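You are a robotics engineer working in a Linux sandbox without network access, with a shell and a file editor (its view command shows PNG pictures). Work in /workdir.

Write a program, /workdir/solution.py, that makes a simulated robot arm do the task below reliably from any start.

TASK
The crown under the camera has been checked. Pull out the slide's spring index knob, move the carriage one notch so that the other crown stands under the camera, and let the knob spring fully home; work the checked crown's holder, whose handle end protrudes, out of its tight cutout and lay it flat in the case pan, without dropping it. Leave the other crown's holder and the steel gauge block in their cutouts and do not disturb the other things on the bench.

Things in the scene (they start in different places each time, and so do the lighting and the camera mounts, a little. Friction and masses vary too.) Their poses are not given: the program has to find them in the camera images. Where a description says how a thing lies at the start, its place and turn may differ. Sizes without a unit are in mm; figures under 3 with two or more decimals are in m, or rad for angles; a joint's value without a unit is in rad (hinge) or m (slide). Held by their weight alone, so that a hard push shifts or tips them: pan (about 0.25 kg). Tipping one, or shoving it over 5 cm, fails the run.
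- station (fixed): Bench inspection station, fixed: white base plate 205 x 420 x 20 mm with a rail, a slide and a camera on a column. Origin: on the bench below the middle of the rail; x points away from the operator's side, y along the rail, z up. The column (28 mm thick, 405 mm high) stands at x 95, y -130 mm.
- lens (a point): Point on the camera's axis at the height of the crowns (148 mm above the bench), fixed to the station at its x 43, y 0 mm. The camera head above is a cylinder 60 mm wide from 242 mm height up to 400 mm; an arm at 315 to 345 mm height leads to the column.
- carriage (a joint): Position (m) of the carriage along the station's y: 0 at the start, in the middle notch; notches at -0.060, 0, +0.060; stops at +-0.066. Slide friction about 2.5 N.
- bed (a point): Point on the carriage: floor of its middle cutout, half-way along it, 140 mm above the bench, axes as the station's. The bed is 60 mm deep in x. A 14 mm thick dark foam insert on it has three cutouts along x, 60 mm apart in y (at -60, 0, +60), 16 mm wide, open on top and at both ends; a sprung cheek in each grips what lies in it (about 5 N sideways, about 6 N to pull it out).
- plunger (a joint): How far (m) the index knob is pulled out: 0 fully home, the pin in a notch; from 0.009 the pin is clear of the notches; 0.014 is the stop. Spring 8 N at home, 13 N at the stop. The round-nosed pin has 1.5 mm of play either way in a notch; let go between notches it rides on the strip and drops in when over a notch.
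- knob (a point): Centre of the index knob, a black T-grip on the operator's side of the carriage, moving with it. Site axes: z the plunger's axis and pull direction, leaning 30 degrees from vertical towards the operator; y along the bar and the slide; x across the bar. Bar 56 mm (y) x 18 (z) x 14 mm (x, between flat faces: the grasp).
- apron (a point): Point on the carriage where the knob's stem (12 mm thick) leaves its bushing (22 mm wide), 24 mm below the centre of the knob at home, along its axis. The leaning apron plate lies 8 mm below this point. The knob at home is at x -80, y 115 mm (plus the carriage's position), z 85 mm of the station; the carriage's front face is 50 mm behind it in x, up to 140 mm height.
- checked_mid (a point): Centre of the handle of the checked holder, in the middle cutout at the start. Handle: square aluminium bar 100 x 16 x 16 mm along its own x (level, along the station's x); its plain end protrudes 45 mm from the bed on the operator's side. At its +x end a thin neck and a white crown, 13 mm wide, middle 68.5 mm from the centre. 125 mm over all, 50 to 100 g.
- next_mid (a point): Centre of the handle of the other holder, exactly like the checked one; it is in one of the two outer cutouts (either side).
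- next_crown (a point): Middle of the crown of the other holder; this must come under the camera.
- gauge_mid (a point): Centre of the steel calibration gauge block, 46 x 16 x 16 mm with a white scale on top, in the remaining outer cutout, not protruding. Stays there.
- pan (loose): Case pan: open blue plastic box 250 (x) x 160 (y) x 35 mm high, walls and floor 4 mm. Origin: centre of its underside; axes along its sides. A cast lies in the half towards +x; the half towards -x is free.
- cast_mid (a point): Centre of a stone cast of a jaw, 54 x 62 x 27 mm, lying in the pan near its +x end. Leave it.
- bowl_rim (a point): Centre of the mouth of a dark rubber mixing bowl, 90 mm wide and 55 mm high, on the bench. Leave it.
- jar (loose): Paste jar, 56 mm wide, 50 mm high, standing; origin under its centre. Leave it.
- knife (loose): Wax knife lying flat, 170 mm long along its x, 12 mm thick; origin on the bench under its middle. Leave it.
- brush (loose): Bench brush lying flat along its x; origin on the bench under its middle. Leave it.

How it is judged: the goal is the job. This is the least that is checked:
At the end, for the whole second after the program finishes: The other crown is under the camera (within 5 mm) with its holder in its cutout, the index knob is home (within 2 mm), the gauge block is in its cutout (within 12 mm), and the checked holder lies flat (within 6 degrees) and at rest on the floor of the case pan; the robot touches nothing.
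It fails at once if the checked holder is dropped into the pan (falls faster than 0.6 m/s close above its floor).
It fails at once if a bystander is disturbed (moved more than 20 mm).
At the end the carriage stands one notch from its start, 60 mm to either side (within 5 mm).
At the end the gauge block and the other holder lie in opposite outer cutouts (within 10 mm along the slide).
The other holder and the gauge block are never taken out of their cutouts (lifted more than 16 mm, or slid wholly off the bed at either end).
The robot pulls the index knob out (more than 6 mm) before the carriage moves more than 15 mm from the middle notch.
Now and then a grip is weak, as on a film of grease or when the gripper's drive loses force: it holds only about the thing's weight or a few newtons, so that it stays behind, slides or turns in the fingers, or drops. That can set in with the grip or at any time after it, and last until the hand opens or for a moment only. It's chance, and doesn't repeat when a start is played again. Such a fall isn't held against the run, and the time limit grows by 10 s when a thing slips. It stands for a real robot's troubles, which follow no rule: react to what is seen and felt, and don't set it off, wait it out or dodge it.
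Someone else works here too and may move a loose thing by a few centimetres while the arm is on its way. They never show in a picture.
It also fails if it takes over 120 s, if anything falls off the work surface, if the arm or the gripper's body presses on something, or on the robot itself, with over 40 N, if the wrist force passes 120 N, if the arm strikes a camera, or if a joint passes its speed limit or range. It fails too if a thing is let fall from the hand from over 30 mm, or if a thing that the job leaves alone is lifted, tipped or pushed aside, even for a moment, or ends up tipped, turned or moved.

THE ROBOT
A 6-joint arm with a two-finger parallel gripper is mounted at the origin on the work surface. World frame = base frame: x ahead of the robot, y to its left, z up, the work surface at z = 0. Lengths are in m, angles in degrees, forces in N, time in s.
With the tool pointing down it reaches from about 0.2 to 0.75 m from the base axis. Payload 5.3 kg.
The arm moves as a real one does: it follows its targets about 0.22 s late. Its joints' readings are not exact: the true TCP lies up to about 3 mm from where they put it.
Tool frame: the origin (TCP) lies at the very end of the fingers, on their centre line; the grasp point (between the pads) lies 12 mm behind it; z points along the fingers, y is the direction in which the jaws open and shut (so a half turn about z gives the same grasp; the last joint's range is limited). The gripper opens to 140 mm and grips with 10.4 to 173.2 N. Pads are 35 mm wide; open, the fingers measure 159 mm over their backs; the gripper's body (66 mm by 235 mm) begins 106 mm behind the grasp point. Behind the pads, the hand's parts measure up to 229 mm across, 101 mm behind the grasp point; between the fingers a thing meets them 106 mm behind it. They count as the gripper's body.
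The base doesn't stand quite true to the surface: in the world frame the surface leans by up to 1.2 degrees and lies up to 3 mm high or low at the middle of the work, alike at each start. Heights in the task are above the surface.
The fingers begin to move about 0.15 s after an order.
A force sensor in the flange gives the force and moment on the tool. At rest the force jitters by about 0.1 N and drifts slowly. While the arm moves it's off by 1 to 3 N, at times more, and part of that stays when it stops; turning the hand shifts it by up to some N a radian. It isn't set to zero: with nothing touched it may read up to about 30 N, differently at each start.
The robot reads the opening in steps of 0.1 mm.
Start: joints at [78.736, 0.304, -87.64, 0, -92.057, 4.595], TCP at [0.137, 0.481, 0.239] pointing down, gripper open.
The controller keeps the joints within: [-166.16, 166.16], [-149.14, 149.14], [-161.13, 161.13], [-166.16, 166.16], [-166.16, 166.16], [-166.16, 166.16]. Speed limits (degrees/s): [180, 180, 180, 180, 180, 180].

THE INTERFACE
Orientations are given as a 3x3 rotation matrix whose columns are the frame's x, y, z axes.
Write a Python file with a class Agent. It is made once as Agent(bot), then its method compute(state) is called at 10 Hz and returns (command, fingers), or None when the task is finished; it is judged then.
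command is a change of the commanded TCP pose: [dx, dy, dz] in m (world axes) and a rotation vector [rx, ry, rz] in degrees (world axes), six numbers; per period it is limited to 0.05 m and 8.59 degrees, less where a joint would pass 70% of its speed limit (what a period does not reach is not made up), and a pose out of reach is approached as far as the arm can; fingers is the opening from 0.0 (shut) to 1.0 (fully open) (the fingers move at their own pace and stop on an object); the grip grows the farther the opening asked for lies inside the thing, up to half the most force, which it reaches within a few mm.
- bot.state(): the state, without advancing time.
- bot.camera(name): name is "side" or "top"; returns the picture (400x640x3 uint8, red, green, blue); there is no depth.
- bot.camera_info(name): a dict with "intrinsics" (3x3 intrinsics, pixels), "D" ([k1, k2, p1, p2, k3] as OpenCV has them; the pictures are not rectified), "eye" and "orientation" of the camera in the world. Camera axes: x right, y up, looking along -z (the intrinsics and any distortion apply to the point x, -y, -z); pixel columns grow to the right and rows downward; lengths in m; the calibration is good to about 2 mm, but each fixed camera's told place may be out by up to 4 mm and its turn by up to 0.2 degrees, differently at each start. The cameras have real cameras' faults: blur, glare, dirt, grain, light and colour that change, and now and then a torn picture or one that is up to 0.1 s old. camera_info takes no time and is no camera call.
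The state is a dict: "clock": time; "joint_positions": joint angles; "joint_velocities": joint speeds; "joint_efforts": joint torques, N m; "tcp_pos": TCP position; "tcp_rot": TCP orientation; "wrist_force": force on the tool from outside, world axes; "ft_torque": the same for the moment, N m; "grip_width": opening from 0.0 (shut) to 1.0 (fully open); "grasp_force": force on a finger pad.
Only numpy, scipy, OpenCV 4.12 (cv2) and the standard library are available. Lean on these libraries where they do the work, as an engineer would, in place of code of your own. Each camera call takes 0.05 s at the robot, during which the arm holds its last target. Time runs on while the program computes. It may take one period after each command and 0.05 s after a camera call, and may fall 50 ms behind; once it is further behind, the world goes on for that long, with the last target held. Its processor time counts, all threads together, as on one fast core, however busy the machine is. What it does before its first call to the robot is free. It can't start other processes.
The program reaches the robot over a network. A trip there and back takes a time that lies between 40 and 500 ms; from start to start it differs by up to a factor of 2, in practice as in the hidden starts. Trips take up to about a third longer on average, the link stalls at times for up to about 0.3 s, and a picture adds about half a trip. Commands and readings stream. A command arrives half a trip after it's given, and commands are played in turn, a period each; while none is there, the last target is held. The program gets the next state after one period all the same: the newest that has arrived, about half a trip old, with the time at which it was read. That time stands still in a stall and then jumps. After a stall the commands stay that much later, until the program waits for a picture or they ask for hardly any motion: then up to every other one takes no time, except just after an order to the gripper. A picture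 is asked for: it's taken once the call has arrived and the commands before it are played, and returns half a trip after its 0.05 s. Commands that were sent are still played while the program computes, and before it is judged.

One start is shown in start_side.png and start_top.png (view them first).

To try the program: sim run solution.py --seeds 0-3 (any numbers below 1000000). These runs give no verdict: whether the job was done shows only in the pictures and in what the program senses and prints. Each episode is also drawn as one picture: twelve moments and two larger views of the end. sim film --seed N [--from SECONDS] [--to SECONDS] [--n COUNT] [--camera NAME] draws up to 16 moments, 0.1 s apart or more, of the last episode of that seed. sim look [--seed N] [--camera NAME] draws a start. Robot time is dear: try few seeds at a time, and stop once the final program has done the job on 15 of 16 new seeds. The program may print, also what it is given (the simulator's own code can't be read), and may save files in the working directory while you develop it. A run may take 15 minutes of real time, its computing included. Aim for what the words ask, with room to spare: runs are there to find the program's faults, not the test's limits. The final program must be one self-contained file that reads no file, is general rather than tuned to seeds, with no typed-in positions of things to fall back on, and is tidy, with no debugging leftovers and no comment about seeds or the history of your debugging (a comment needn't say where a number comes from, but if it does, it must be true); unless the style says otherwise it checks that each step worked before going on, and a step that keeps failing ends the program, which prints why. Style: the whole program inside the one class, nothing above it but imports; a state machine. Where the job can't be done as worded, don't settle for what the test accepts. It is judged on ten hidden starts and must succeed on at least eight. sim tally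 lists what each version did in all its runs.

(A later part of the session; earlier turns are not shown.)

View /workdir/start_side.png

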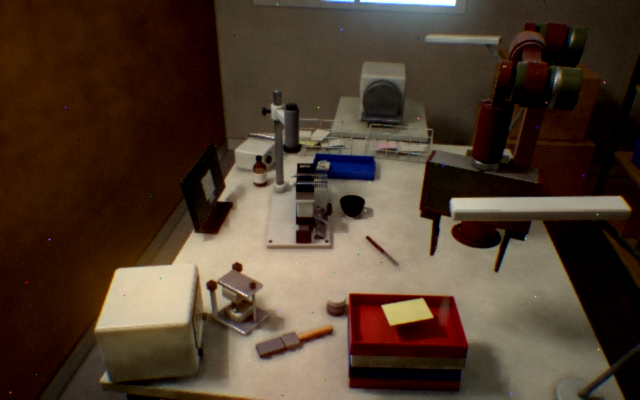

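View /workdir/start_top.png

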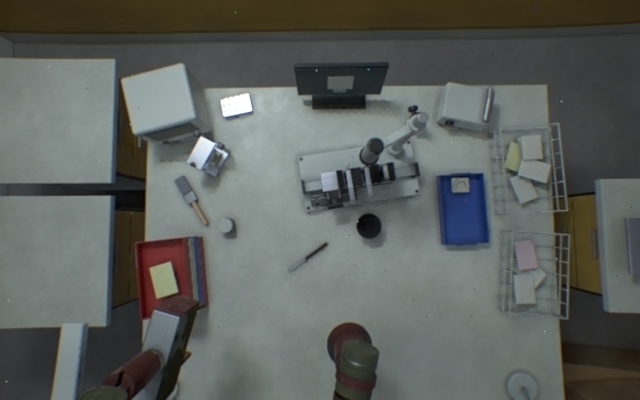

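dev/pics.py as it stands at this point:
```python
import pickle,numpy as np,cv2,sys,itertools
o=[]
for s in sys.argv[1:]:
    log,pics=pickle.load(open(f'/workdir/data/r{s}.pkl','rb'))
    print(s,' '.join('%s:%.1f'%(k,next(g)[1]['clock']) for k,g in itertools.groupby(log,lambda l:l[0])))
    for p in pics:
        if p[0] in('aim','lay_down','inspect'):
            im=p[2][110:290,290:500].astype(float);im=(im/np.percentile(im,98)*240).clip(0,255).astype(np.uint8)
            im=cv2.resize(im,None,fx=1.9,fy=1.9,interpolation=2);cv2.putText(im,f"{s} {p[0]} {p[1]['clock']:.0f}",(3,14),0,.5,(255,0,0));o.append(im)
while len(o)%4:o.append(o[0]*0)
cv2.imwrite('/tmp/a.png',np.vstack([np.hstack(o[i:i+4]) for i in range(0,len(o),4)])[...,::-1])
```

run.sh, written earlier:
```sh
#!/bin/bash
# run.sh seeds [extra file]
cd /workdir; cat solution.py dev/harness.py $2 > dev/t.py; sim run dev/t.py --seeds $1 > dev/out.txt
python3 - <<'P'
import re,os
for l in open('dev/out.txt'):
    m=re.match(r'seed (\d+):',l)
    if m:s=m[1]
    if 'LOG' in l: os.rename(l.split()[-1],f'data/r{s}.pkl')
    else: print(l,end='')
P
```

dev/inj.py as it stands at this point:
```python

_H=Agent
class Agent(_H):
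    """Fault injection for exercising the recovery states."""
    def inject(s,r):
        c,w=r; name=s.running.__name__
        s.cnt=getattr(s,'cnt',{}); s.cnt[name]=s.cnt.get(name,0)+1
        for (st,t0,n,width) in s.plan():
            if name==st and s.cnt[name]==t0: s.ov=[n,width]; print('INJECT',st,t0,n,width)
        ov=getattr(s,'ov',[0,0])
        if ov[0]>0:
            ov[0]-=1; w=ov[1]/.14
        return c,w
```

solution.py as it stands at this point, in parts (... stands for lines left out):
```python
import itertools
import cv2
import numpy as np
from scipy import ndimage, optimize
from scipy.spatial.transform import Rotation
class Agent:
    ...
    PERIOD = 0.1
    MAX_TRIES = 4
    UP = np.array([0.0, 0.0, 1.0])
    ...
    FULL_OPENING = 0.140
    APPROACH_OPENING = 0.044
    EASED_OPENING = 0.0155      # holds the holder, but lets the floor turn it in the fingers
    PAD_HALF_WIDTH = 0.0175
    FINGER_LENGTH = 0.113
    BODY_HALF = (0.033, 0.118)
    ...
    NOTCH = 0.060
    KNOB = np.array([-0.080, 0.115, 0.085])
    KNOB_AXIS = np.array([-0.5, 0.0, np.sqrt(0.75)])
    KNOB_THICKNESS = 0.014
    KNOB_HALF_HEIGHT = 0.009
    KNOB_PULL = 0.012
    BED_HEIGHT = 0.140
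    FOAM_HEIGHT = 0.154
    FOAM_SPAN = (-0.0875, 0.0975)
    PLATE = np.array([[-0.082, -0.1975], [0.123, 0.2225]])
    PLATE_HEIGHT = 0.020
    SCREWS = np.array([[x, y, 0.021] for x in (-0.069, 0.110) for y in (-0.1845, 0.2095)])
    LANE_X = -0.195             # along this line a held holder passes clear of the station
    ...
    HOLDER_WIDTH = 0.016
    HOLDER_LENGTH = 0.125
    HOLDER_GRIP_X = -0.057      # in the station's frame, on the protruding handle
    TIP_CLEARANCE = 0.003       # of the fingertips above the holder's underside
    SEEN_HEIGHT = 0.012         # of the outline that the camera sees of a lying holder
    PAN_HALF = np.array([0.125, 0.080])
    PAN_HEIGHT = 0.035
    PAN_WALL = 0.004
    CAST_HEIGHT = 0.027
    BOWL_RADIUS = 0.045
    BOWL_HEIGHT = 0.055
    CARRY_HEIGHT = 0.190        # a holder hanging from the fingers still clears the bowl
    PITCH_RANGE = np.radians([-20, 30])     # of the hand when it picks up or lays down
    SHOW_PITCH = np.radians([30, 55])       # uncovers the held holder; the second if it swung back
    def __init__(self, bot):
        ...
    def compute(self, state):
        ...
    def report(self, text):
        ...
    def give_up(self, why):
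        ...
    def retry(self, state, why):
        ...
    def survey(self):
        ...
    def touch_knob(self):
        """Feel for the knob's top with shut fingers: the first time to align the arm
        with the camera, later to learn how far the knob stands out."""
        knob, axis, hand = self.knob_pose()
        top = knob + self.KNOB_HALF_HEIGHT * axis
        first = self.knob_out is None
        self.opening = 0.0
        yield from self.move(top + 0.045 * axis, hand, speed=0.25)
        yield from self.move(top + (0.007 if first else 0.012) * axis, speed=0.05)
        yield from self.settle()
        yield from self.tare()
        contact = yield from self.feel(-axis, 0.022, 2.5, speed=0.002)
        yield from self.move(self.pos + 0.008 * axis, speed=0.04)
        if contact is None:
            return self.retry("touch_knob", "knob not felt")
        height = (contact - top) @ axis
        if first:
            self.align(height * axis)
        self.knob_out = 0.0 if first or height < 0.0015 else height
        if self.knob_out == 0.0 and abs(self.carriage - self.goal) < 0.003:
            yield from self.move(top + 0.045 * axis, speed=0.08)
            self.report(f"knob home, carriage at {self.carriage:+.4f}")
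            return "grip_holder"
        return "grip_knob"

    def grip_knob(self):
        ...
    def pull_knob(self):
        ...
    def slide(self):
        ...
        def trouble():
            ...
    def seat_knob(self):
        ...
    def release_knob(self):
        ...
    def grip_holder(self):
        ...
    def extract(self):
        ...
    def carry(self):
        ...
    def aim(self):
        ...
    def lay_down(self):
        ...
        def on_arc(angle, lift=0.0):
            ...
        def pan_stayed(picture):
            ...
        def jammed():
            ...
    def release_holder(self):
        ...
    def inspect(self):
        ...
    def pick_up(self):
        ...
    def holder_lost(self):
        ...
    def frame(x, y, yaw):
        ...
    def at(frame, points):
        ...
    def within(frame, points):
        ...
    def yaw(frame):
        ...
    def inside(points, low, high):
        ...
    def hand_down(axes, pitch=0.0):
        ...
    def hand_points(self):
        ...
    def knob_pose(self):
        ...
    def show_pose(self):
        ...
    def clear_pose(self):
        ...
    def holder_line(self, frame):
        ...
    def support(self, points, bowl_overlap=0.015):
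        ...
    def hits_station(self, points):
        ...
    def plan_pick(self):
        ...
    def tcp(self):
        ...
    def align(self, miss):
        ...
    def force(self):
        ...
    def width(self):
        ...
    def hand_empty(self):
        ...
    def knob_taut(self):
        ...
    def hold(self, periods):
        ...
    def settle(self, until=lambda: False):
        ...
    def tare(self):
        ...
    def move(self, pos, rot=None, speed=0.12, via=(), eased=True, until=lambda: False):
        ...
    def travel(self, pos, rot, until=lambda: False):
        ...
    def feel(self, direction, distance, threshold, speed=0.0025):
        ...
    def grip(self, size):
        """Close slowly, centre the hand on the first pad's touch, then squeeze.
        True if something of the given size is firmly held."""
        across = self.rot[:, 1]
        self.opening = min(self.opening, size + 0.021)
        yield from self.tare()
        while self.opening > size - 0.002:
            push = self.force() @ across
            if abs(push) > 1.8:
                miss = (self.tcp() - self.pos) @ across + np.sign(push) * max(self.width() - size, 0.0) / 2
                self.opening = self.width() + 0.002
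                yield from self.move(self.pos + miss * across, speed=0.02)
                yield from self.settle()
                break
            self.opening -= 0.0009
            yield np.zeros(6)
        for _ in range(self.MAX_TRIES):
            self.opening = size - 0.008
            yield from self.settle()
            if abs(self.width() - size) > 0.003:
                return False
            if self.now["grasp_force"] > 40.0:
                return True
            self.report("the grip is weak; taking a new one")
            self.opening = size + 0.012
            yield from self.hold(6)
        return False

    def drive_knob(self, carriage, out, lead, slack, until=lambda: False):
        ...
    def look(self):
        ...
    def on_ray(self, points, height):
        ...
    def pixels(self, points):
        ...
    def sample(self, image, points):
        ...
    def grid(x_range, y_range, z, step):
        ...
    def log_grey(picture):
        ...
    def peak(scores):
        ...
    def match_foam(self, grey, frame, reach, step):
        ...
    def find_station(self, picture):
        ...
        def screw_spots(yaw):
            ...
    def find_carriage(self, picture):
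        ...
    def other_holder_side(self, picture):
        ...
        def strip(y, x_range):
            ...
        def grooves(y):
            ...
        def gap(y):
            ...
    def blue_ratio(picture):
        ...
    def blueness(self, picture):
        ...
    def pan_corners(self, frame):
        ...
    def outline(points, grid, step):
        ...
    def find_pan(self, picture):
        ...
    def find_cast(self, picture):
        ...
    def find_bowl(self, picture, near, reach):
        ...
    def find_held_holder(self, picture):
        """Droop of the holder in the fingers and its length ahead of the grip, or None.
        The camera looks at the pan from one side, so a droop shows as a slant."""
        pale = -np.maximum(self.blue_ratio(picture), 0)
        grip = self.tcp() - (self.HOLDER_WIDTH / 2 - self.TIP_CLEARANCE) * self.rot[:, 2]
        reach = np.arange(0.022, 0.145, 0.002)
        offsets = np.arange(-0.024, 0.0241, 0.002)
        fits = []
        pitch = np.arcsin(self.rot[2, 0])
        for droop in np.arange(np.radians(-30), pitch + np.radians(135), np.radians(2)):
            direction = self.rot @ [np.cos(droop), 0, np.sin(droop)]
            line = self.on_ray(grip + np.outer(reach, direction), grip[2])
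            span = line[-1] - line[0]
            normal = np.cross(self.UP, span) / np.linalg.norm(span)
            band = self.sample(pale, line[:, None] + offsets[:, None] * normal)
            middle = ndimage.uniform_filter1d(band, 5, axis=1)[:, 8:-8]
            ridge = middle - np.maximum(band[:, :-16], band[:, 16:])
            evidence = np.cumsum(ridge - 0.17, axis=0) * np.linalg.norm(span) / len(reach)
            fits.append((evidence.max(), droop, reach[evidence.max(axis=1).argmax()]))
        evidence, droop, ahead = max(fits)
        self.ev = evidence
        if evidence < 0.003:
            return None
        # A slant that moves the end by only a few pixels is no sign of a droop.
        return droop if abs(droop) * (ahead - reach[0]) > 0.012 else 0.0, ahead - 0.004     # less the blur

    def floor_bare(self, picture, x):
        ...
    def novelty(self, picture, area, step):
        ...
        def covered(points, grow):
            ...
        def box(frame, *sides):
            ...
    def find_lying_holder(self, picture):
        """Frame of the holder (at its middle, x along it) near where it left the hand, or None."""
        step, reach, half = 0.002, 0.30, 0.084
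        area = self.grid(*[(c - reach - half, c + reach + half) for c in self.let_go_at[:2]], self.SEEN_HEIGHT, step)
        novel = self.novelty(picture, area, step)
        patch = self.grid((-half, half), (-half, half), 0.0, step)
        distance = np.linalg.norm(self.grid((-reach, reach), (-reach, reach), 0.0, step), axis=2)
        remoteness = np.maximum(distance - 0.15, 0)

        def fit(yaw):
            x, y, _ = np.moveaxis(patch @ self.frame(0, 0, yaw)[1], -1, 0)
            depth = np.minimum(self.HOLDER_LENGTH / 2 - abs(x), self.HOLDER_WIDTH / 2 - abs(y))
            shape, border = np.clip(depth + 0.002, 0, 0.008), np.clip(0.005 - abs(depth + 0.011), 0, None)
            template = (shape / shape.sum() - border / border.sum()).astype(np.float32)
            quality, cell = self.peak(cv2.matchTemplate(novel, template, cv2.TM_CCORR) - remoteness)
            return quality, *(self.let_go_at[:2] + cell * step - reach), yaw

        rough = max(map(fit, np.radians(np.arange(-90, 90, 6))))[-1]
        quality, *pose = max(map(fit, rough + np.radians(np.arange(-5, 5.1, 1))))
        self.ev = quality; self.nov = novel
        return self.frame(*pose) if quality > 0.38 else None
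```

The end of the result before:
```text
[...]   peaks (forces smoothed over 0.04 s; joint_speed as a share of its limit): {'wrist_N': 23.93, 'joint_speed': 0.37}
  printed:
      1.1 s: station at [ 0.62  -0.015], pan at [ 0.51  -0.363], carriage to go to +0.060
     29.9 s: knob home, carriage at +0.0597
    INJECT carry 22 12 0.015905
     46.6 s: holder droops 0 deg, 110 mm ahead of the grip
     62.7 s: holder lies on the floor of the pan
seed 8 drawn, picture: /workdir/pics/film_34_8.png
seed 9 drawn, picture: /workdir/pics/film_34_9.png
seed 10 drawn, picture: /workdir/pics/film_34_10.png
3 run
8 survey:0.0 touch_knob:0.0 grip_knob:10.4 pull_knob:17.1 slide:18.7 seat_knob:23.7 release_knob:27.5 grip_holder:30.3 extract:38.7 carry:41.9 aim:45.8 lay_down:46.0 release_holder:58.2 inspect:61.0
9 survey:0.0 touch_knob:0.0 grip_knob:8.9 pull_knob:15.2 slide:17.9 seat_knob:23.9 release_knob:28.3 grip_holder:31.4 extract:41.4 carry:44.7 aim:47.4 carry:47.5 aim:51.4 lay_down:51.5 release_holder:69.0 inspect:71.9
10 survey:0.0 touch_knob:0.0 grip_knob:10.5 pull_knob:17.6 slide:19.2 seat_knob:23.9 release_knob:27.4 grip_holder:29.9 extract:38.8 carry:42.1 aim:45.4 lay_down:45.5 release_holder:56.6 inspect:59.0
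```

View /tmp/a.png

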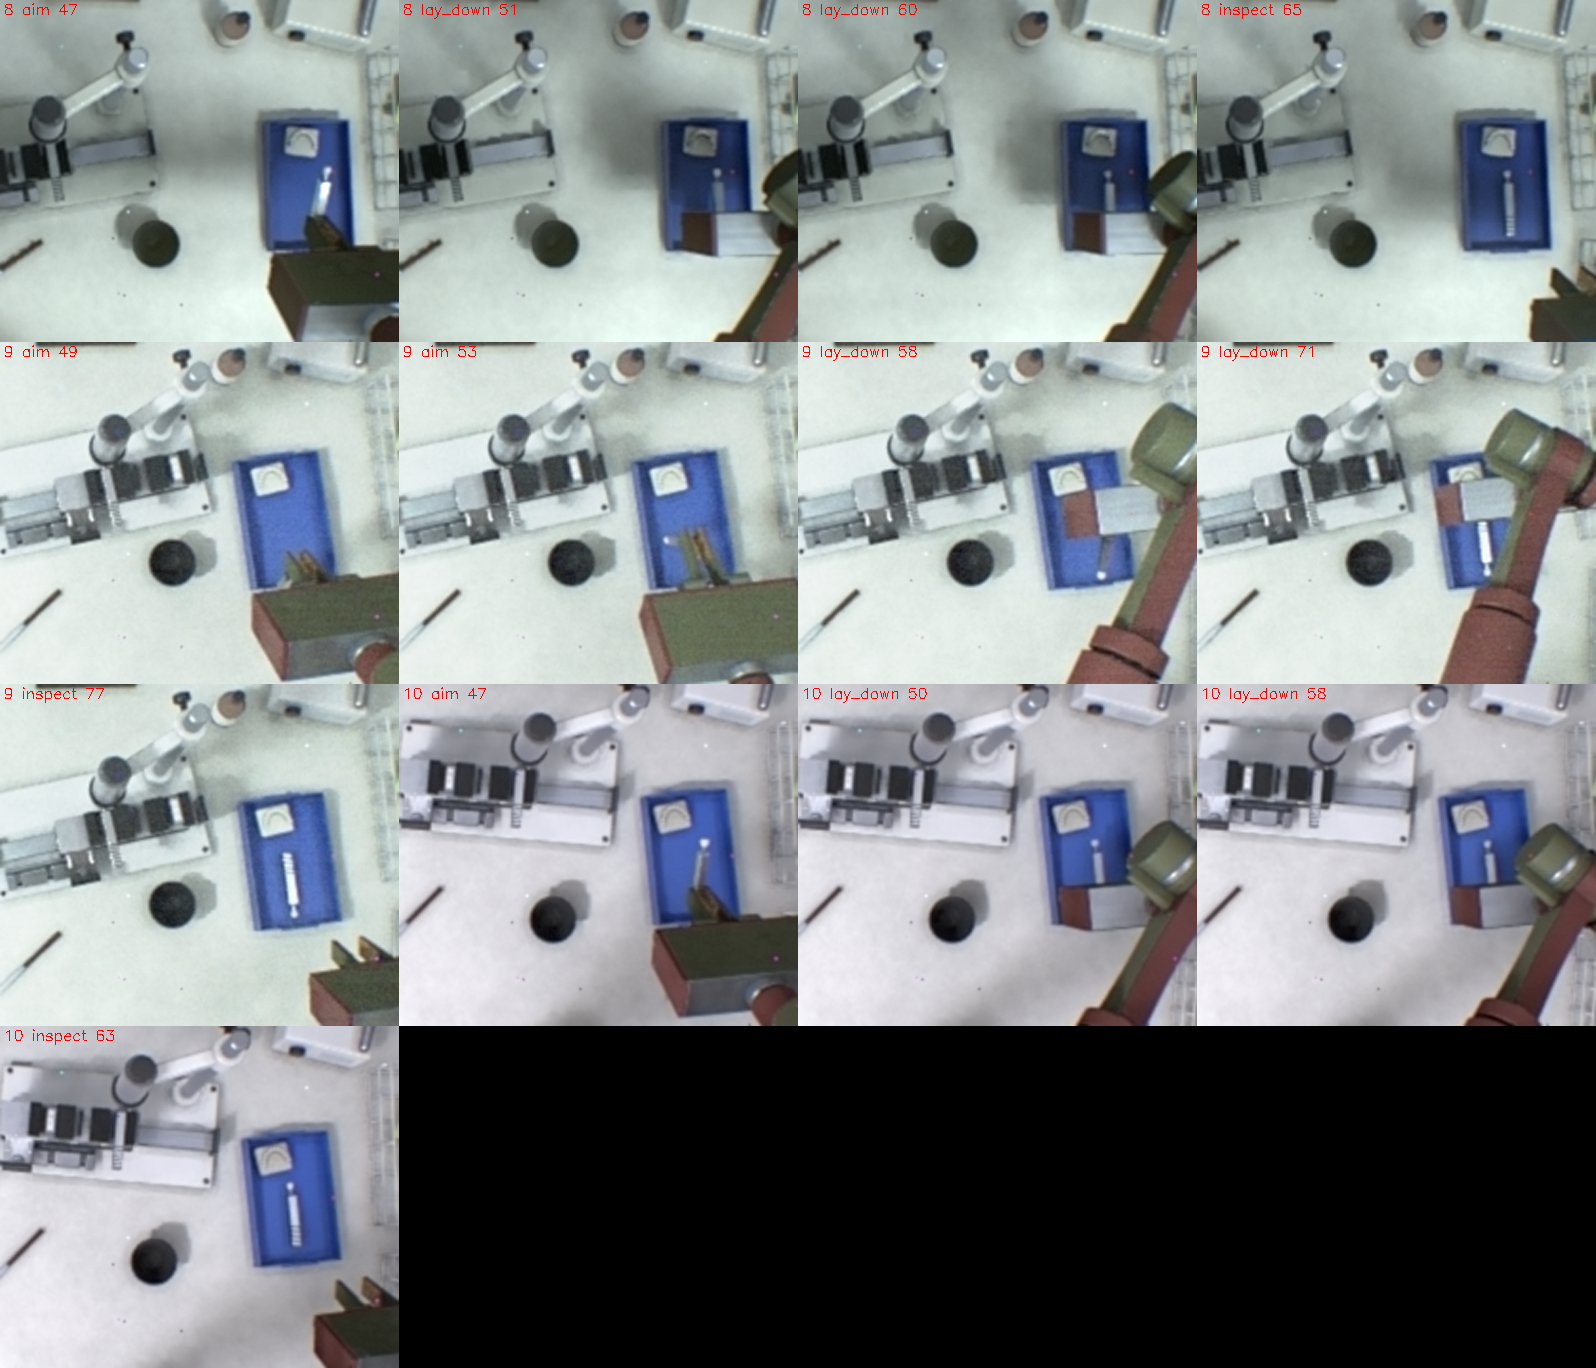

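```bash
cd /workdir; python3 - <<'E'
s=open('solution.py').read()
def R(a,b):
    global s
    assert s.count(a)==1,(s.count(a),a)
    s=s.replace(a,b)
R("(0.007 if first else 0.012)","(0.008 if first else 0.012)")
R("            fits.append((evidence.max(), droop, reach[evidence.max(axis=1).argmax()]))","            blur = 0.004 * np.ptp(reach) / np.linalg.norm(span)\n            fits.append((evidence.max(), droop, reach[evidence.max(axis=1).argmax()] - blur))")
R("else 0.0, ahead - 0.004     # less the blur","else 0.0, min(ahead, self.HOLDER_LENGTH)")
open('solution.py','w').write(s)
E
sed -i 's/ov\[0\]-=1; w=ov\[1\]\/.14/ov[0]-=1; w=max(w,ov[1]\/.14)/' dev/inj.py
echo "    def plan(s): return [('carry',16,900,.015905)]" > dev/p1.py; dev/run.sh 9 "dev/inj.py dev/p1.py"; mv data/r9.pkl data/r9a.pkl; sim film --seed 9 --from 53 --to 72 --n 12
echo "    def plan(s): return [('carry',10,5,.01591)]" > dev/p1.py; dev/run.sh 9 "dev/inj.py dev/p1.py"; python3 dev/pics.py 9a 9
```

View /tmp/a.png

```text
seed 9: ran (71.04 s, 0.68 s of it while the program computed)
  peaks (forces smoothed over 0.04 s; joint_speed as a share of its limit): {'wrist_N': 28.69, 'joint_speed': 0.36}
  printed:
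      1.6 s: station at [0.57  0.009], pan at [ 0.509 -0.341], carriage to go to -0.060
     31.7 s: knob home, carriage at -0.0610
    INJECT carry 16 900 0.015905
     49.2 s: holder droops 0 deg, 114 mm ahead of the grip
     69.3 s: holder lies on the floor of the pan
seed 9 drawn, picture: /workdir/pics/film_35_9.png
1 run
picture: /workdir/pics/part_1_9.png
seed 9: ran (71.78 s, 0.66 s of it while the program computed)
  peaks (forces smoothed over 0.04 s; joint_speed as a share of its limit): {'wrist_N': 28.52, 'joint_speed': 0.35}
  printed:
      1.6 s: station at [0.57  0.009], pan at [ 0.509 -0.341], carriage to go to -0.060
     31.8 s: knob home, carriage at -0.0611
    INJECT carry 10 5 0.01591
     49.4 s: holder droops 66 deg, 109 mm ahead of the grip
     70.0 s: holder lies on the floor of the pan
seed 9 drawn, picture: /workdir/pics/film_36_9.png
1 run
9a survey:0.0 touch_knob:0.0 grip_knob:9.4 pull_knob:15.6 slide:18.4 seat_knob:24.3 release_knob:28.7 grip_holder:31.7 extract:41.4 carry:44.7 aim:47.4 lay_down:47.4 release_holder:61.7 inspect:64.9
9 survey:0.0 touch_knob:0.0 grip_knob:9.4 pull_knob:15.6 slide:18.3 seat_knob:24.3 release_knob:28.7 grip_holder:31.8 extract:41.6 carry:44.8 aim:47.5 lay_down:47.7 release_holder:62.8 inspect:65.8
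```

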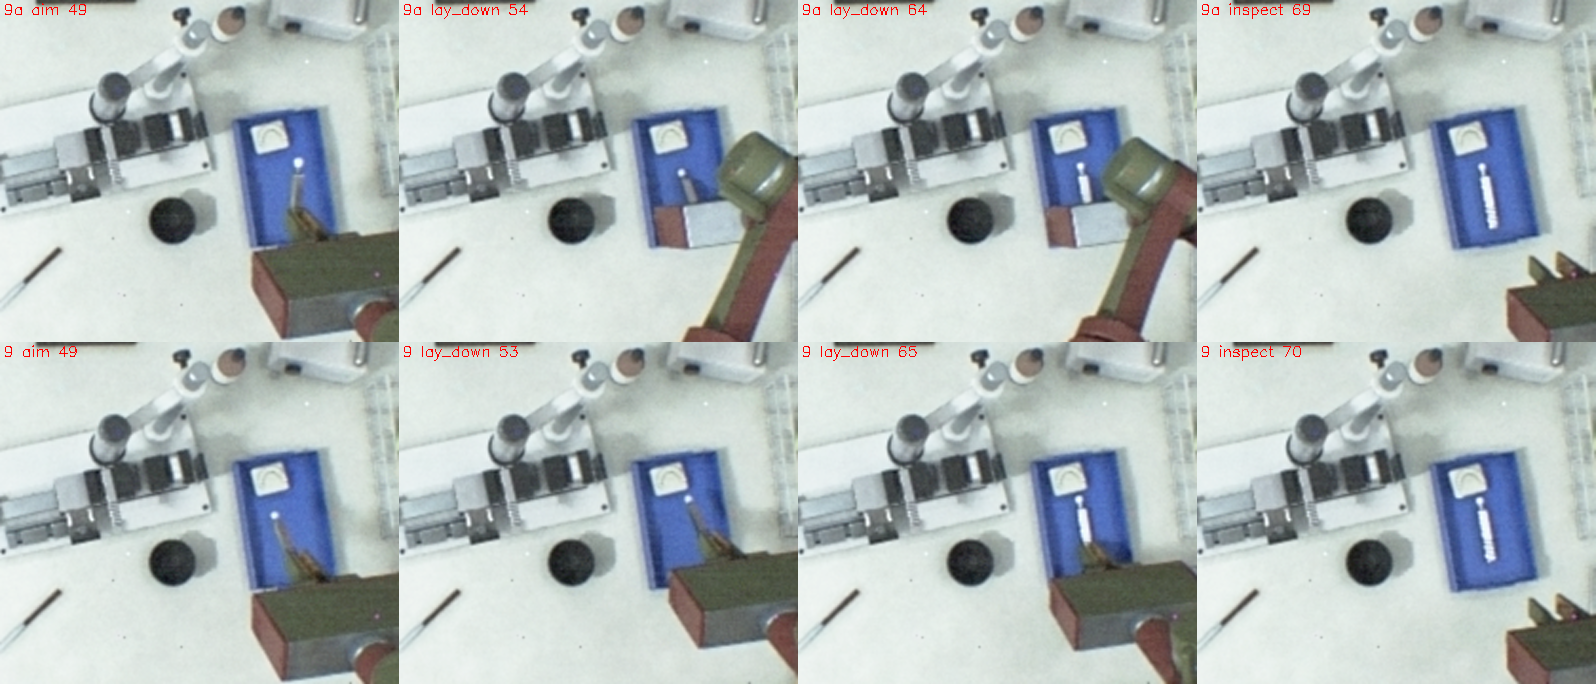

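```bash
cd /workdir; python3 - <<'E'
s=open('solution.py').read()
def R(a,b):
    global s
    assert s.count(a)==1,(s.count(a),a)
    s=s.replace(a,b)
R("        self.ev = evidence\n","")
R("        self.ev = quality; self.nov = novel\n","")
R("if abs(push) > 1.8:",'if abs(push) > 1.8 and self.now["grasp_force"] > 0.3:')
open('solution.py','w').write(s)
E
cat > dev/p2.py <<'E'

_H=Agent
class Agent(_H):
    def inject(s,r):
        if s.running.__name__=='extract' and not hasattr(s,'did'):
            s.did=1; s.pan=s.frame(s.pan[0][0]+.03,s.pan[0][1]-.025,s.yaw(s.pan)+.1); print('INJECT stale pan')
        return r
E
dev/run.sh 12 dev/p2.py; dev/run.sh 100-107; python3 dev/pics.py 12 >/dev/null; cat solution.py
```

```text
seed 12: ran (79.87 s, 0.72 s of it while the program computed)
  peaks (forces smoothed over 0.04 s; joint_speed as a share of its limit): {'wrist_N': 24.04, 'joint_speed': 0.33}
  printed:
      1.8 s: station at [0.534 0.153], pan at [ 0.619 -0.324], carriage to go to -0.060
     35.0 s: knob home, carriage at -0.0593
    INJECT stale pan
     53.8 s: pan has moved; going to carry
     57.6 s: holder droops -10 deg, 119 mm ahead of the grip
     78.1 s: holder lies on the floor of the pan
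seed 12 drawn, picture: /workdir/pics/film_37_12.png
1 run
seed 100: ran (44.06 s, 0.21 s of it while the program computed)
  peaks (forces smoothed over 0.04 s; joint_speed as a share of its limit): {'wrist_N': 23.43, 'joint_speed': 0.18}
  printed:
      1.4 s: station at [0.575 0.143], pan at [ 0.539 -0.394], carriage to go to -0.060
     29.8 s: carriage beside the notch; going to slide
     34.0 s: carriage beside the notch; going to slide
     38.3 s: carriage beside the notch; going to slide
     42.6 s: giving up: carriage beside the notch
seed 101: ran (63.63 s, 0.62 s of it while the program computed)
  peaks (forces smoothed over 0.04 s; joint_speed as a share of its limit): {'wrist_N': 24.44, 'joint_speed': 0.35}
  printed:
      1.1 s: station at [ 0.593 -0.018], pan at [ 0.589 -0.351], carriage to go to -0.060
     28.9 s: knob home, carriage at -0.0594
     45.3 s: holder droops 0 deg, 110 mm ahead of the grip
     62.0 s: holder lies on the floor of the pan
seed 102: ran (66.1 s, 0.62 s of it while the program computed)
  peaks (forces smoothed over 0.04 s; joint_speed as a share of its limit): {'wrist_N': 21.54, 'joint_speed': 0.27}
  printed:
      1.3 s: station at [0.536 0.125], pan at [ 0.512 -0.382], carriage to go to -0.060
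     30.1 s: knob home, carriage at -0.0599
     47.3 s: holder droops 0 deg, 110 mm ahead of the grip
     64.4 s: holder lies on the floor of the pan
seed 103: ran (72.63 s, 0.63 s of it while the program computed)
  peaks (forces smoothed over 0.04 s; joint_speed as a share of its limit): {'wrist_N': 24.68, 'joint_speed': 0.37}
  printed:
      1.8 s: station at [0.667 0.023], pan at [ 0.515 -0.282], carriage to go to -0.060
     28.5 s: carriage beside the notch; going to slide
     37.3 s: knob home, carriage at -0.0611
     53.0 s: holder droops 0 deg, 112 mm ahead of the grip
     70.9 s: holder lies on the floor of the pan
seed 104: ran (72.05 s, 0.64 s of it while the program computed)
  peaks (forces smoothed over 0.04 s; joint_speed as a share of its limit): {'wrist_N': 27.6, 'joint_speed': 0.33}
  printed:
      1.7 s: station at [ 0.555 -0.001], pan at [ 0.527 -0.387], carriage to go to +0.060
     33.1 s: knob home, carriage at +0.0589
     51.3 s: holder droops 0 deg, 112 mm ahead of the grip
     70.3 s: holder lies on the floor of the pan
seed 105: ran (63.47 s, 0.65 s of it while the program computed)
  peaks (forces smoothed over 0.04 s; joint_speed as a share of its limit): {'wrist_N': 21.54, 'joint_speed': 0.29}
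  printed:
      1.2 s: station at [0.587 0.148], pan at [ 0.536 -0.291], carriage to go to +0.060
     28.8 s: knob home, carriage at +0.0594
     46.0 s: holder droops 0 deg, 112 mm ahead of the grip
     61.8 s: holder lies on the floor of the pan
seed 106: ran (64.75 s, 0.64 s of it while the program computed)
  peaks (forces smoothed over 0.04 s; joint_speed as a share of its limit): {'wrist_N': 16.47, 'joint_speed': 0.26}
  printed:
      1.4 s: station at [0.653 0.089], pan at [ 0.599 -0.293], carriage to go to -0.060
     31.0 s: knob home, carriage at -0.0586
     46.7 s: holder droops 0 deg, 110 mm ahead of the grip
     63.1 s: holder lies on the floor of the pan
seed 107: ran (67.13 s, 0.66 s of it while the program computed)
  peaks (forces smoothed over 0.04 s; joint_speed as a share of its limit): {'wrist_N': 25.67, 'joint_speed': 0.31}
  printed:
      1.3 s: station at [0.624 0.008], pan at [ 0.543 -0.371], carriage to go to +0.060
     31.8 s: knob home, carriage at +0.0612
     48.3 s: holder droops 0 deg, 112 mm ahead of the grip
     65.4 s: holder lies on the floor of the pan
seed 100 drawn, picture: /workdir/pics/film_45_100.png
seed 101 drawn, picture: /workdir/pics/film_45_101.png
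seed 102 drawn, picture: /workdir/pics/film_45_102.png
seed 103 drawn, picture: /workdir/pics/film_45_103.png
seed 104 drawn, picture: /workdir/pics/film_45_104.png
seed 105 drawn, picture: /workdir/pics/film_45_105.png
seed 106 drawn, picture: /workdir/pics/film_45_106.png
seed 107 drawn, picture: /workdir/pics/film_45_107.png
8 run
import itertools

import cv2
import numpy as np
from scipy import ndimage, optimize
from scipy.spatial.transform import Rotation


class Agent:
    """Indexes the slide by one notch and lays the checked holder in the case pan.

    A state machine: each state is a generator method that yields one arm command per
    period and returns the name of the next state. Lengths are in m, angles in rad.
    Positions are as the top camera has them; the arm's readings are aligned with
    that by touch. A frame is a pair (origin, rotation matrix).
    """

    PERIOD = 0.1
    MAX_TRIES = 4
    UP = np.array([0.0, 0.0, 1.0])

    # The hand.
    FULL_OPENING = 0.140
    APPROACH_OPENING = 0.044
    EASED_OPENING = 0.0155      # holds the holder, but lets the floor turn it in the fingers
    PAD_HALF_WIDTH = 0.0175
    FINGER_LENGTH = 0.113
    BODY_HALF = (0.033, 0.118)

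    # The station, in its own frame.
    NOTCH = 0.060
    KNOB = np.array([-0.080, 0.115, 0.085])
    KNOB_AXIS = np.array([-0.5, 0.0, np.sqrt(0.75)])
    KNOB_THICKNESS = 0.014
    KNOB_HALF_HEIGHT = 0.009
    KNOB_PULL = 0.012
    BED_HEIGHT = 0.140
    FOAM_HEIGHT = 0.154
    FOAM_SPAN = (-0.0875, 0.0975)
    PLATE = np.array([[-0.082, -0.1975], [0.123, 0.2225]])
    PLATE_HEIGHT = 0.020
    SCREWS = np.array([[x, y, 0.021] for x in (-0.069, 0.110) for y in (-0.1845, 0.2095)])
    LANE_X = -0.195             # along this line a held holder passes clear of the station

    # The holder, the pan and the bowl.
    HOLDER_WIDTH = 0.016
    HOLDER_LENGTH = 0.125
    HOLDER_GRIP_X = -0.057      # in the station's frame, on the protruding handle
    TIP_CLEARANCE = 0.003       # of the fingertips above the holder's underside
    SEEN_HEIGHT = 0.012         # of the outline that the camera sees of a lying holder
    PAN_HALF = np.array([0.125, 0.080])
    PAN_HEIGHT = 0.035
    PAN_WALL = 0.004
    CAST_HEIGHT = 0.027
    BOWL_RADIUS = 0.045
    BOWL_HEIGHT = 0.055
    CARRY_HEIGHT = 0.190        # a holder hanging from the fingers still clears the bowl
    PITCH_RANGE = np.radians([-20, 30])     # of the hand when it picks up or lays down
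    SHOW_PITCH = np.radians([30, 55])       # uncovers the held holder; the second if it swung back

    def __init__(self, bot):
        self.bot = bot
        self.cam = bot.camera_info("top")
        self.now = bot.state()
        self.pos = np.array(self.now["tcp_pos"])        # commanded pose and opening
        self.rot = np.array(self.now["tcp_rot"])
        self.opening = self.FULL_OPENING
        self.arm_offset = np.zeros(3)   # the arm's readings less the camera's positions
        self.force_zero = np.array(self.now["wrist_force"])
        self.tries = {}

        self.station = None
        self.carriage = 0.0
        self.goal = None            # carriage position with the other crown under the camera
        self.knob_out = None        # how far the knob stands out; None until it has been felt
        self.knob_seated = False
        self.hand_zero = None       # the gripping hand's place for knob home, middle notch

        self.bowl = None
        self.pan = None
        self.cast = None            # corners of the cast's bounds in the pan's frame
        self.free_span = None       # stretch of the pan's floor along x beside the cast
        self.backgrounds = []       # pictures without the fallen holder, each with the pan's frame
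        self.other_side = False     # where the arm stands while the holder is looked for
        self.held = None            # droop of the held holder and its length ahead of the grip
        self.steep_view = False
        self.let_go_at = None
        self.lying = None           # frame of the holder where it lies

        self.states = {state.__name__: state for state in (
            self.survey, self.touch_knob, self.grip_knob, self.pull_knob, self.slide,
            self.seat_knob, self.release_knob, self.grip_holder, self.extract, self.carry,
            self.aim, self.lay_down, self.release_holder, self.inspect, self.pick_up)}
        self.running = self.survey()

    def compute(self, state):
        self.now = state
        while True:
            try:
                return next(self.running), self.opening / self.FULL_OPENING
            except StopIteration as finished:
                if finished.value in ("done", "failed"):
                    return None
                self.running = self.states[finished.value]()

    def report(self, text):
        print(f"{self.now['clock']:5.1f} s: {text}")

    def give_up(self, why):
        self.report(f"giving up: {why}")
        return "failed"

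    def retry(self, state, why):
        """The state to go on with after a setback, unless it keeps happening."""
        self.tries[why] = self.tries.get(why, 0) + 1
        if self.tries[why] >= self.MAX_TRIES:
            return self.give_up(why)
        self.report(f"{why}; going to {state}")
        return state

    # ------------------------------------------------------------------ states: the slide

    def survey(self):
        """Find the station, the side of the other holder and the pan."""
        yield from self.hold(1)
        picture = self.look()
        self.station = self.find_station(picture)
        if self.station is None:
            return self.retry("survey", "station not found")
        side = self.other_holder_side(picture)
        if side == 0:
            return self.retry("survey", "cannot tell the other holder from the gauge block")
        if not (self.find_pan(picture) and self.find_cast(picture)):
            return self.retry("survey", "pan or cast not found")
        self.bowl = self.find_bowl(picture, self.at(self.station, [-0.25, -0.10, 0]), 0.30)
        self.backgrounds = [(picture, self.pan)]
        self.goal = -side * self.NOTCH
        self.report(f"station at {self.station[0][:2].round(3)}, pan at {self.pan[0][:2].round(3)}, "
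                    f"carriage to go to {self.goal:+.3f}")
        return "touch_knob"

    def touch_knob(self):
        """Feel for the knob's top with shut fingers: the first time to align the arm
        with the camera, later to learn how far the knob stands out."""
        knob, axis, hand = self.knob_pose()
        top = knob + self.KNOB_HALF_HEIGHT * axis
        first = self.knob_out is None
        self.opening = 0.0
        yield from self.move(top + 0.045 * axis, hand, speed=0.25)
        yield from self.move(top + (0.008 if first else 0.012) * axis, speed=0.05)
        yield from self.settle()
        yield from self.tare()
        contact = yield from self.feel(-axis, 0.022, 2.5, speed=0.002)
        yield from self.move(self.pos + 0.008 * axis, speed=0.04)
        if contact is None:
            return self.retry("touch_knob", "knob not felt")
        height = (contact - top) @ axis
        if first:
            self.align(height * axis)
        self.knob_out = 0.0 if first or height < 0.0015 else height
        if self.knob_out == 0.0 and abs(self.carriage - self.goal) < 0.003:
            yield from self.move(top + 0.045 * axis, speed=0.08)
            self.report(f"knob home, carriage at {self.carriage:+.4f}")
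            return "grip_holder"
        return "grip_knob"

    def grip_knob(self):
        knob, axis, hand = self.knob_pose()
        self.opening = self.APPROACH_OPENING
        yield from self.hold(4)
        yield from self.move(knob + (self.knob_out - 0.012) * axis, hand, speed=0.03)
        yield from self.settle()
        if not (yield from self.grip(self.KNOB_THICKNESS)):
            return self.retry("release_knob", "knob not between the fingers")
        across = hand[:, 1]
        self.align((self.tcp() - knob) @ across * across)
        self.hand_zero = self.tcp() - self.knob_out * axis - self.carriage * hand[:, 0]
        return "pull_knob"

    def pull_knob(self):
        yield from self.drive_knob(self.carriage, self.KNOB_PULL, lead=(0.0, 0.002), slack=(0.004, 0.0015))
        if not self.knob_taut():
            return self.retry("release_knob", "knob slipped while being pulled")
        return "slide"

    def slide(self):
        """Move the carriage by the pulled knob until the camera sees it at the notch."""
        along = self.station[1][:, 1]

        def trouble():
            return not self.knob_taut() or abs(self.force() @ along) > 12.0

        lead = (0.001 * np.sign(self.goal - self.carriage), 0.0)
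        yield from self.drive_knob(self.goal, self.KNOB_PULL, lead, slack=(0.001, 0.0025), until=trouble)
        if trouble():
            return self.retry("release_knob", "knob slipped or carriage stuck while sliding")
        self.carriage = self.find_carriage(self.look())
        if abs(self.carriage - self.goal) < 0.0015:
            return "seat_knob"
        self.hand_zero += ((self.tcp() - self.hand_zero) @ along - self.carriage) * along
        if abs(self.carriage - self.goal) > 0.010:
            return self.retry("release_knob", "carriage stayed behind")
        return self.retry("slide", "carriage beside the notch")

    def seat_knob(self):
        """Ease the knob down. The spring keeps pulling only if the pin enters the notch."""
        for out in (0.007, 0.0025):
            yield from self.drive_knob(self.goal, out, lead=(0.0, -0.001), slack=(0.002, 0.0015))
            if not self.knob_taut():
                return self.retry("release_knob", "pin not felt entering the notch")
        self.knob_seated = True
        return "release_knob"

    def release_knob(self):
        """Let the knob spring home and see where the carriage stands."""
        seated, self.knob_seated = self.knob_seated, False
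        self.opening = self.APPROACH_OPENING
        yield from self.hold(5)
        picture = self.look()
        self.backgrounds[1:] = [(picture, self.pan)]
        self.carriage = self.find_carriage(picture)
        if abs(self.carriage) < 0.002:
            self.knob_out = 0.0
            return "grip_knob"
        knob, axis, _ = self.knob_pose()
        yield from self.move(self.pos + (0.050 - (self.pos - knob) @ axis) * axis, speed=0.08)
        if seated and abs(self.carriage - self.goal) < 0.003:
            self.report(f"knob home, carriage at {self.carriage:+.4f}")
            return "grip_holder"
        return "touch_knob"

    # ------------------------------------------------------------------ states: the holder

    def grip_holder(self):
        """Take the protruding handle from above."""
< truncated lines 314-722 >
..."eye"]) @ self.cam["orientation"]
        x, y = -p[..., 0] / p[..., 2], p[..., 1] / p[..., 2]
        r2 = x * x + y * y
        k1, k2, p1, p2, k3 = self.cam["D"]
        radial = 1 + r2 * (k1 + r2 * (k2 + r2 * k3))
        bent = np.stack([x * radial + 2 * p1 * x * y + p2 * (r2 + 2 * x * x),
                         y * radial + 2 * p2 * x * y + p1 * (r2 + 2 * y * y)], axis=-1)
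        matrix = self.cam["intrinsics"]
        return (bent * np.diag(matrix)[:2] + matrix[:2, 2]).astype(np.float32)

    def sample(self, image, points):
        """The image's values at an array (rows, columns, 3) of points."""
        return cv2.remap(image, self.pixels(points), None, cv2.INTER_CUBIC, borderMode=cv2.BORDER_REPLICATE)

    @staticmethod
    def grid(x_range, y_range, z, step):
        """Level grid of points: rows along x, columns along y."""
        x, y = np.meshgrid(*(np.arange(a, b + step / 2, step) for a, b in (x_range, y_range)), indexing="ij")
        return np.stack([x, y, np.full_like(x, z)], axis=-1)

    @staticmethod
    def log_grey(picture):
        return np.log(picture.mean(axis=2) + 8)

    @staticmethod
    def peak(scores):
        """Best score and its (row, column), to a fraction of a cell."""
        index = np.array(np.unravel_index(scores.argmax(), scores.shape))
        padded = np.pad(scores, 1, mode="edge")
        row, col = index + 1
        lines = padded[row - 1:row + 2, col], padded[row, col - 1:col + 2]
        return scores.max(), index + [(c - a) / (2 * (2 * b - a - c) + 1e-9) for a, b, c in lines]

    def match_foam(self, grey, frame, reach, step):
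        """Match quality and (x, y) in the frame of the dark foam with its three bright cutouts."""
        half = np.array([0.042, 0.112])
        x, y, _ = np.moveaxis(self.grid((-half[0], half[0]), (-half[1], half[1]), 0, step), -1, 0)
        depth = np.min([0.030 - abs(x), y - self.FOAM_SPAN[0], self.FOAM_SPAN[1] - y,
                        abs(y) - 0.008, abs(abs(y) - self.NOTCH) - 0.008], axis=0)
        template = -np.tanh(depth / 0.003).astype(np.float32)
        x_max, y_max = half + reach
        view = self.sample(grey, self.at(frame, self.grid((-x_max, x_max), (-y_max, y_max), self.FOAM_HEIGHT, step)))
        quality, cell = self.peak(cv2.matchTemplate(view, template, cv2.TM_CCOEFF_NORMED))
        return quality, cell * step - reach

    def find_station(self, picture):
        """The station's frame: roughly from the foam, finely from the plate's four screws,
        and along the rail from the middle cutout."""
        grey = self.log_grey(picture)
        matches = []
        for yaw in np.radians(np.arange(-36, 37, 4)):
            area = self.frame(0.55, 0.0, yaw)
            quality, place = self.match_foam(grey, area, np.array([0.24, 0.36]), 0.003)
            matches.append((quality, *self.at(area, [*place, 0])[:2], yaw))
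        rough = np.array(max(matches)[1:])

        spots = ndimage.gaussian_filter(grey, 0.8) - ndimage.gaussian_filter(grey, 2.5)
        shifts = self.grid((-0.011, 0.011), (-0.011, 0.011), 0, 0.0005).reshape(-1, 1, 3)

        def screw_spots(yaw):
            screws = self.at(self.frame(*rough[:2], yaw), self.SCREWS)
            return self.sample(spots, screws + shifts).mean(axis=1)

        yaw = min(rough[2] + np.radians(np.arange(-5, 5.1, 0.5)), key=lambda a: screw_spots(a).min())
        fit = optimize.minimize_scalar(lambda a: screw_spots(a).min(), bounds=(yaw - 0.01, yaw + 0.01),
                                       options={"xatol": 3e-4})
        plate = self.frame(*(rough[:2] + shifts[screw_spots(fit.x).argmin(), 0, :2]), fit.x)
        quality, place = self.match_foam(grey, plate, np.array([0.003, 0.008]), 0.001)
        if quality < 0.55 or fit.fun > -0.08:
            return None
        return self.at(plate, [0, place[1], 0]), plate[1]

    def find_carriage(self, picture):
        return self.match_foam(self.log_grey(picture), self.station, np.array([0.003, 0.070]), 0.001)[1][1]

    def other_holder_side(self, picture):
        """+1 or -1: the outer cutout with the other holder; 0 if the picture does not tell."""
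        grey = self.log_grey(picture)

        def strip(y, x_range):
            points = self.grid(x_range, (y - 0.005, y + 0.005), self.FOAM_HEIGHT, 0.001)
            return self.sample(grey, self.at(self.station, points))

        def grooves(y):
            handle = strip(y, (-0.082, -0.036))
            return (handle - ndimage.gaussian_filter1d(handle, 2, axis=0))[10:-10].std()

        def gap(y):
            return strip(y, (-0.010, 0.010)).mean() - strip(y, (-0.029, -0.025)).mean()

        # On the -y side a handle's grooves show against the plain plate, as the middle one's do.
        # The gauge block is bright in its middle and ends short of the bed's edge.
        vote = np.log(0.55 * grooves(0) / grooves(-self.NOTCH)) + 2 * (gap(-self.NOTCH) - gap(self.NOTCH))
        return int(np.sign(vote)) if abs(vote) > 0.3 else 0

    @staticmethod
    def blue_ratio(picture):
        """About 0 on grey or white and 1 on the bluest part of the pan, in light of any colour."""
        blue = np.log((picture[..., 2] + 8) / (picture[..., :2].mean(axis=2) + 8))
        blue = ndimage.gaussian_filter(blue - np.median(blue[100:300, 160:480]), 0.5)
        return (blue / np.percentile(blue, 99.8)).astype(np.float32)

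    def blueness(self, picture):
        """Soft mask of the pan."""
        return np.clip(2 * self.blue_ratio(picture) - 0.4, 0, 1)

    def pan_corners(self, frame):
        return self.at(frame, [[sx * self.PAN_HALF[0], sy * self.PAN_HALF[1], z]
                               for sx in (-1, 1) for sy in (-1, 1) for z in (0, self.PAN_HEIGHT)])

    @staticmethod
    def outline(points, grid, step):
        """Mask on a level grid of the convex hull of points given in the grid's frame."""
        cells = (points[:, 1::-1] - grid[0, 0, 1::-1]) / step
        mask = np.zeros(grid.shape[:2], np.uint8)
        cv2.fillConvexPoly(mask, cv2.convexHull(np.round(cells * 16).astype(np.int32)), 1, shift=4)
        return mask

    def find_pan(self, picture):
        """Update the pan's frame (x away from the robot); the arm may hide a part of it."""
        blue, step = self.blueness(picture), 0.002
        if self.pan is None:
            bench = self.grid((0.1, 0.9), (-0.7, 0.7), 0.0, 2 * step)
            labels, count = ndimage.label(self.sample(blue, bench) > 0.5)
            if count == 0:
                return False
            blob = bench[labels == 1 + np.bincount(labels.ravel())[1:].argmax()]
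            centre, size, angle = cv2.minAreaRect(blob[:, :2].astype(np.float32))
            yaw = np.radians(angle + 90 * (size[1] > size[0]))
            guess = (*centre, (yaw + np.pi / 2) % np.pi - np.pi / 2)
        else:
            guess = (*self.pan[0][:2], self.yaw(self.pan))

        reach = 0.070
        around = self.grid((-0.17, 0.17), (-0.17, 0.17), 0.0, step)
        view = self.sample(blue, self.grid(*[(c - 0.17 - reach, c + 0.17 + reach) for c in guess[:2]], 0.0, step))
        fits = []
        for yaw in guess[2] + np.radians(np.arange(-21, 21.1, 1.5)):
            pan = self.frame(*guess[:2], yaw)
            shape = self.outline(self.on_ray(self.pan_corners(pan), 0.0) - pan[0], around, step).astype(np.float32)
            edge = cv2.GaussianBlur(shape, (0, 0), 0.7) - cv2.GaussianBlur(shape, (0, 0), 3)
            template = edge / edge[edge > 0].sum() + shape / shape.sum()
            quality, cell = self.peak(cv2.matchTemplate(view, template, cv2.TM_CCORR))
            fits.append((quality, *(guess[:2] + cell * step - reach), yaw))
        quality, *pose = max(fits)
        if quality > 0.6:
            self.pan = self.frame(*pose)
        return quality > 0.6

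    def find_cast(self, picture):
        """Note where the cast lies in the pan and which stretch of the floor it leaves free."""
        x_max, y_max = self.PAN_HALF - 2 * self.PAN_WALL
        floor = self.grid((-x_max, x_max), (-y_max, y_max), 0.015, 0.002)
        pale = self.sample(self.blueness(picture), self.at(self.pan, floor)) < 0.5
        cast = floor[ndimage.binary_opening(pale, np.ones((9, 9)))][:, :2]
        if len(cast) == 0:
            return False
        low, high = self.cast = cast.min(axis=0), cast.max(axis=0)
        wall = self.PAN_HALF[0] - self.PAN_WALL
        self.free_span = (-wall, low[0]) if low[0] + high[0] > 0 else (high[0], wall)
        return self.free_span[1] - self.free_span[0] > self.HOLDER_LENGTH + 0.010

    def find_bowl(self, picture, near, reach):
        """Middle of the bowl's mouth: the darkest disc in front of the station, near a point."""
        step, half = 0.003, 0.063
        radius = np.linalg.norm(self.grid((-half, half), (-half, half), 0.0, step), axis=2)
        disc, ring = radius < self.BOWL_RADIUS, (radius > self.BOWL_RADIUS + 0.004) & (radius < half)
        template = (ring / ring.sum() - disc / disc.sum()).astype(np.float32)
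        area = self.grid(*[(c - reach - half, c + reach + half) for c in near[:2]], self.BOWL_HEIGHT, step)
        scores = cv2.matchTemplate(self.sample(np.log(picture.max(axis=2) + 8), area), template, cv2.TM_CCORR)
        rim = len(template) // 2
        centres = area[rim:-rim, rim:-rim]
        possible = (self.within(self.station, centres)[..., 0] < self.PLATE[0, 0]) & (centres[..., 0] > 0.18)
        return centres.reshape(-1, 3)[np.where(possible, scores, -np.inf).argmax()]

    def find_held_holder(self, picture):
        """Droop of the holder in the fingers and its length ahead of the grip, or None.
        The camera looks at the pan from one side, so a droop shows as a slant."""
        pale = -np.maximum(self.blue_ratio(picture), 0)
        grip = self.tcp() - (self.HOLDER_WIDTH / 2 - self.TIP_CLEARANCE) * self.rot[:, 2]
        reach = np.arange(0.022, 0.145, 0.002)
        offsets = np.arange(-0.024, 0.0241, 0.002)
        fits = []
        pitch = np.arcsin(self.rot[2, 0])
        for droop in np.arange(np.radians(-30), pitch + np.radians(135), np.radians(2)):
            direction = self.rot @ [np.cos(droop), 0, np.sin(droop)]
            line = self.on_ray(grip + np.outer(reach, direction), grip[2])
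            span = line[-1] - line[0]
            normal = np.cross(self.UP, span) / np.linalg.norm(span)
            band = self.sample(pale, line[:, None] + offsets[:, None] * normal)
            middle = ndimage.uniform_filter1d(band, 5, axis=1)[:, 8:-8]
            ridge = middle - np.maximum(band[:, :-16], band[:, 16:])
            evidence = np.cumsum(ridge - 0.17, axis=0) * np.linalg.norm(span) / len(reach)
            blur = 0.004 * np.ptp(reach) / np.linalg.norm(span)
            fits.append((evidence.max(), droop, reach[evidence.max(axis=1).argmax()] - blur))
        evidence, droop, ahead = max(fits)
        if evidence < 0.003:
            return None
        # A slant that moves the end by only a few pixels is no sign of a droop.
        return droop if abs(droop) * (ahead - reach[0]) > 0.012 else 0.0, min(ahead, self.HOLDER_LENGTH)

    def floor_bare(self, picture, x):
        """Whether the pan's floor shows at a place on its centre line where the holder should lie."""
        front = self.grid((x - 0.008, x + 0.008), (-0.010, 0.010), 0.016, 0.002)
        return self.sample(self.blueness(picture), self.at(self.pan, front)).mean(axis=0).min() > 0.7

    def novelty(self, picture, area, step):
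        """On a level grid: 1 where a narrow grey thing lies that was not there before, else 0."""
        grey, changes = self.log_grey(picture), []
        for background, pan in self.backgrounds:
            pan_then = np.zeros(grey.shape, np.uint8)
            cv2.fillConvexPoly(pan_then, cv2.convexHull(self.pixels(self.pan_corners(pan)).astype(np.int32)), 1)
            moved = np.linalg.norm(pan[0] - self.pan[0]) > 0.005
            pan_then = cv2.dilate(pan_then, np.ones((9, 9), np.uint8)) * np.uint8(moved)
            bench = cv2.inpaint(background.astype(np.uint8), pan_then, 3, cv2.INPAINT_TELEA)
            change = np.clip(128 + 100 * (grey - self.log_grey(bench)), 0, 255).astype(np.uint8)
            changes.append(cv2.absdiff(change, cv2.medianBlur(change, 7)) / 100)
        novel = ndimage.grey_closing(np.clip(np.min(changes, axis=0) / 0.18, 0, 1), 3)
        tint = np.log(picture + 8) - grey[..., None]
        tinted = np.abs(tint - np.median(tint[100:300, 160:480], axis=(0, 1))).max(axis=2) > 0.15
        novel[ndimage.binary_dilation(ndimage.binary_opening(tinted, iterations=2), iterations=2)] = 0
        novel = self.sample(novel.astype(np.float32), area)

        def covered(points, grow):
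            mask = self.outline(self.on_ray(points, area[0, 0, 2]), area, step)
            return (cv2.dilate if grow > 0 else cv2.erode)(mask, np.ones((3, 3), np.uint8), iterations=abs(grow)) > 0

        def box(frame, *sides):
            return self.at(frame, list(itertools.product(*sides)))

        pan = self.pan_corners(self.pan)
        novel[covered(pan, 2)] = 0
        novel = np.where(covered(pan, -3), 1 - self.sample(self.blueness(picture), area), novel)
        novel[covered(box(self.pan, *np.transpose(self.cast), [0.015]), 1)] = 0
        cutout = box(self.station, (-0.075, 0.050), self.carriage + np.array([-0.008, 0.008]), (0.140, 0.156))
        novel[covered(cutout, 2)] = 0
        novel[covered(box(self.station, (-0.040, 0.130), self.PLATE[:, 1], (0.020, 0.156)), 1)] = 0
        novel[covered(self.at((self.tcp(), self.rot), self.hand_points()), 3)] = 0
        return novel

    def find_lying_holder(self, picture):
        """Frame of the holder (at its middle, x along it) near where it left the hand, or None."""
        step, reach, half = 0.002, 0.30, 0.084
        area = self.grid(*[(c - reach - half, c + reach + half) for c in self.let_go_at[:2]], self.SEEN_HEIGHT, step)
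        novel = self.novelty(picture, area, step)
        patch = self.grid((-half, half), (-half, half), 0.0, step)
        distance = np.linalg.norm(self.grid((-reach, reach), (-reach, reach), 0.0, step), axis=2)
        remoteness = np.maximum(distance - 0.15, 0)

        def fit(yaw):
            x, y, _ = np.moveaxis(patch @ self.frame(0, 0, yaw)[1], -1, 0)
            depth = np.minimum(self.HOLDER_LENGTH / 2 - abs(x), self.HOLDER_WIDTH / 2 - abs(y))
            shape, border = np.clip(depth + 0.002, 0, 0.008), np.clip(0.005 - abs(depth + 0.011), 0, None)
            template = (shape / shape.sum() - border / border.sum()).astype(np.float32)
            quality, cell = self.peak(cv2.matchTemplate(novel, template, cv2.TM_CCORR) - remoteness)
            return quality, *(self.let_go_at[:2] + cell * step - reach), yaw

        rough = max(map(fit, np.radians(np.arange(-90, 90, 6))))[-1]
        quality, *pose = max(map(fit, rough + np.radians(np.arange(-5, 5.1, 1))))
        return self.frame(*pose) if quality > 0.38 else None
```

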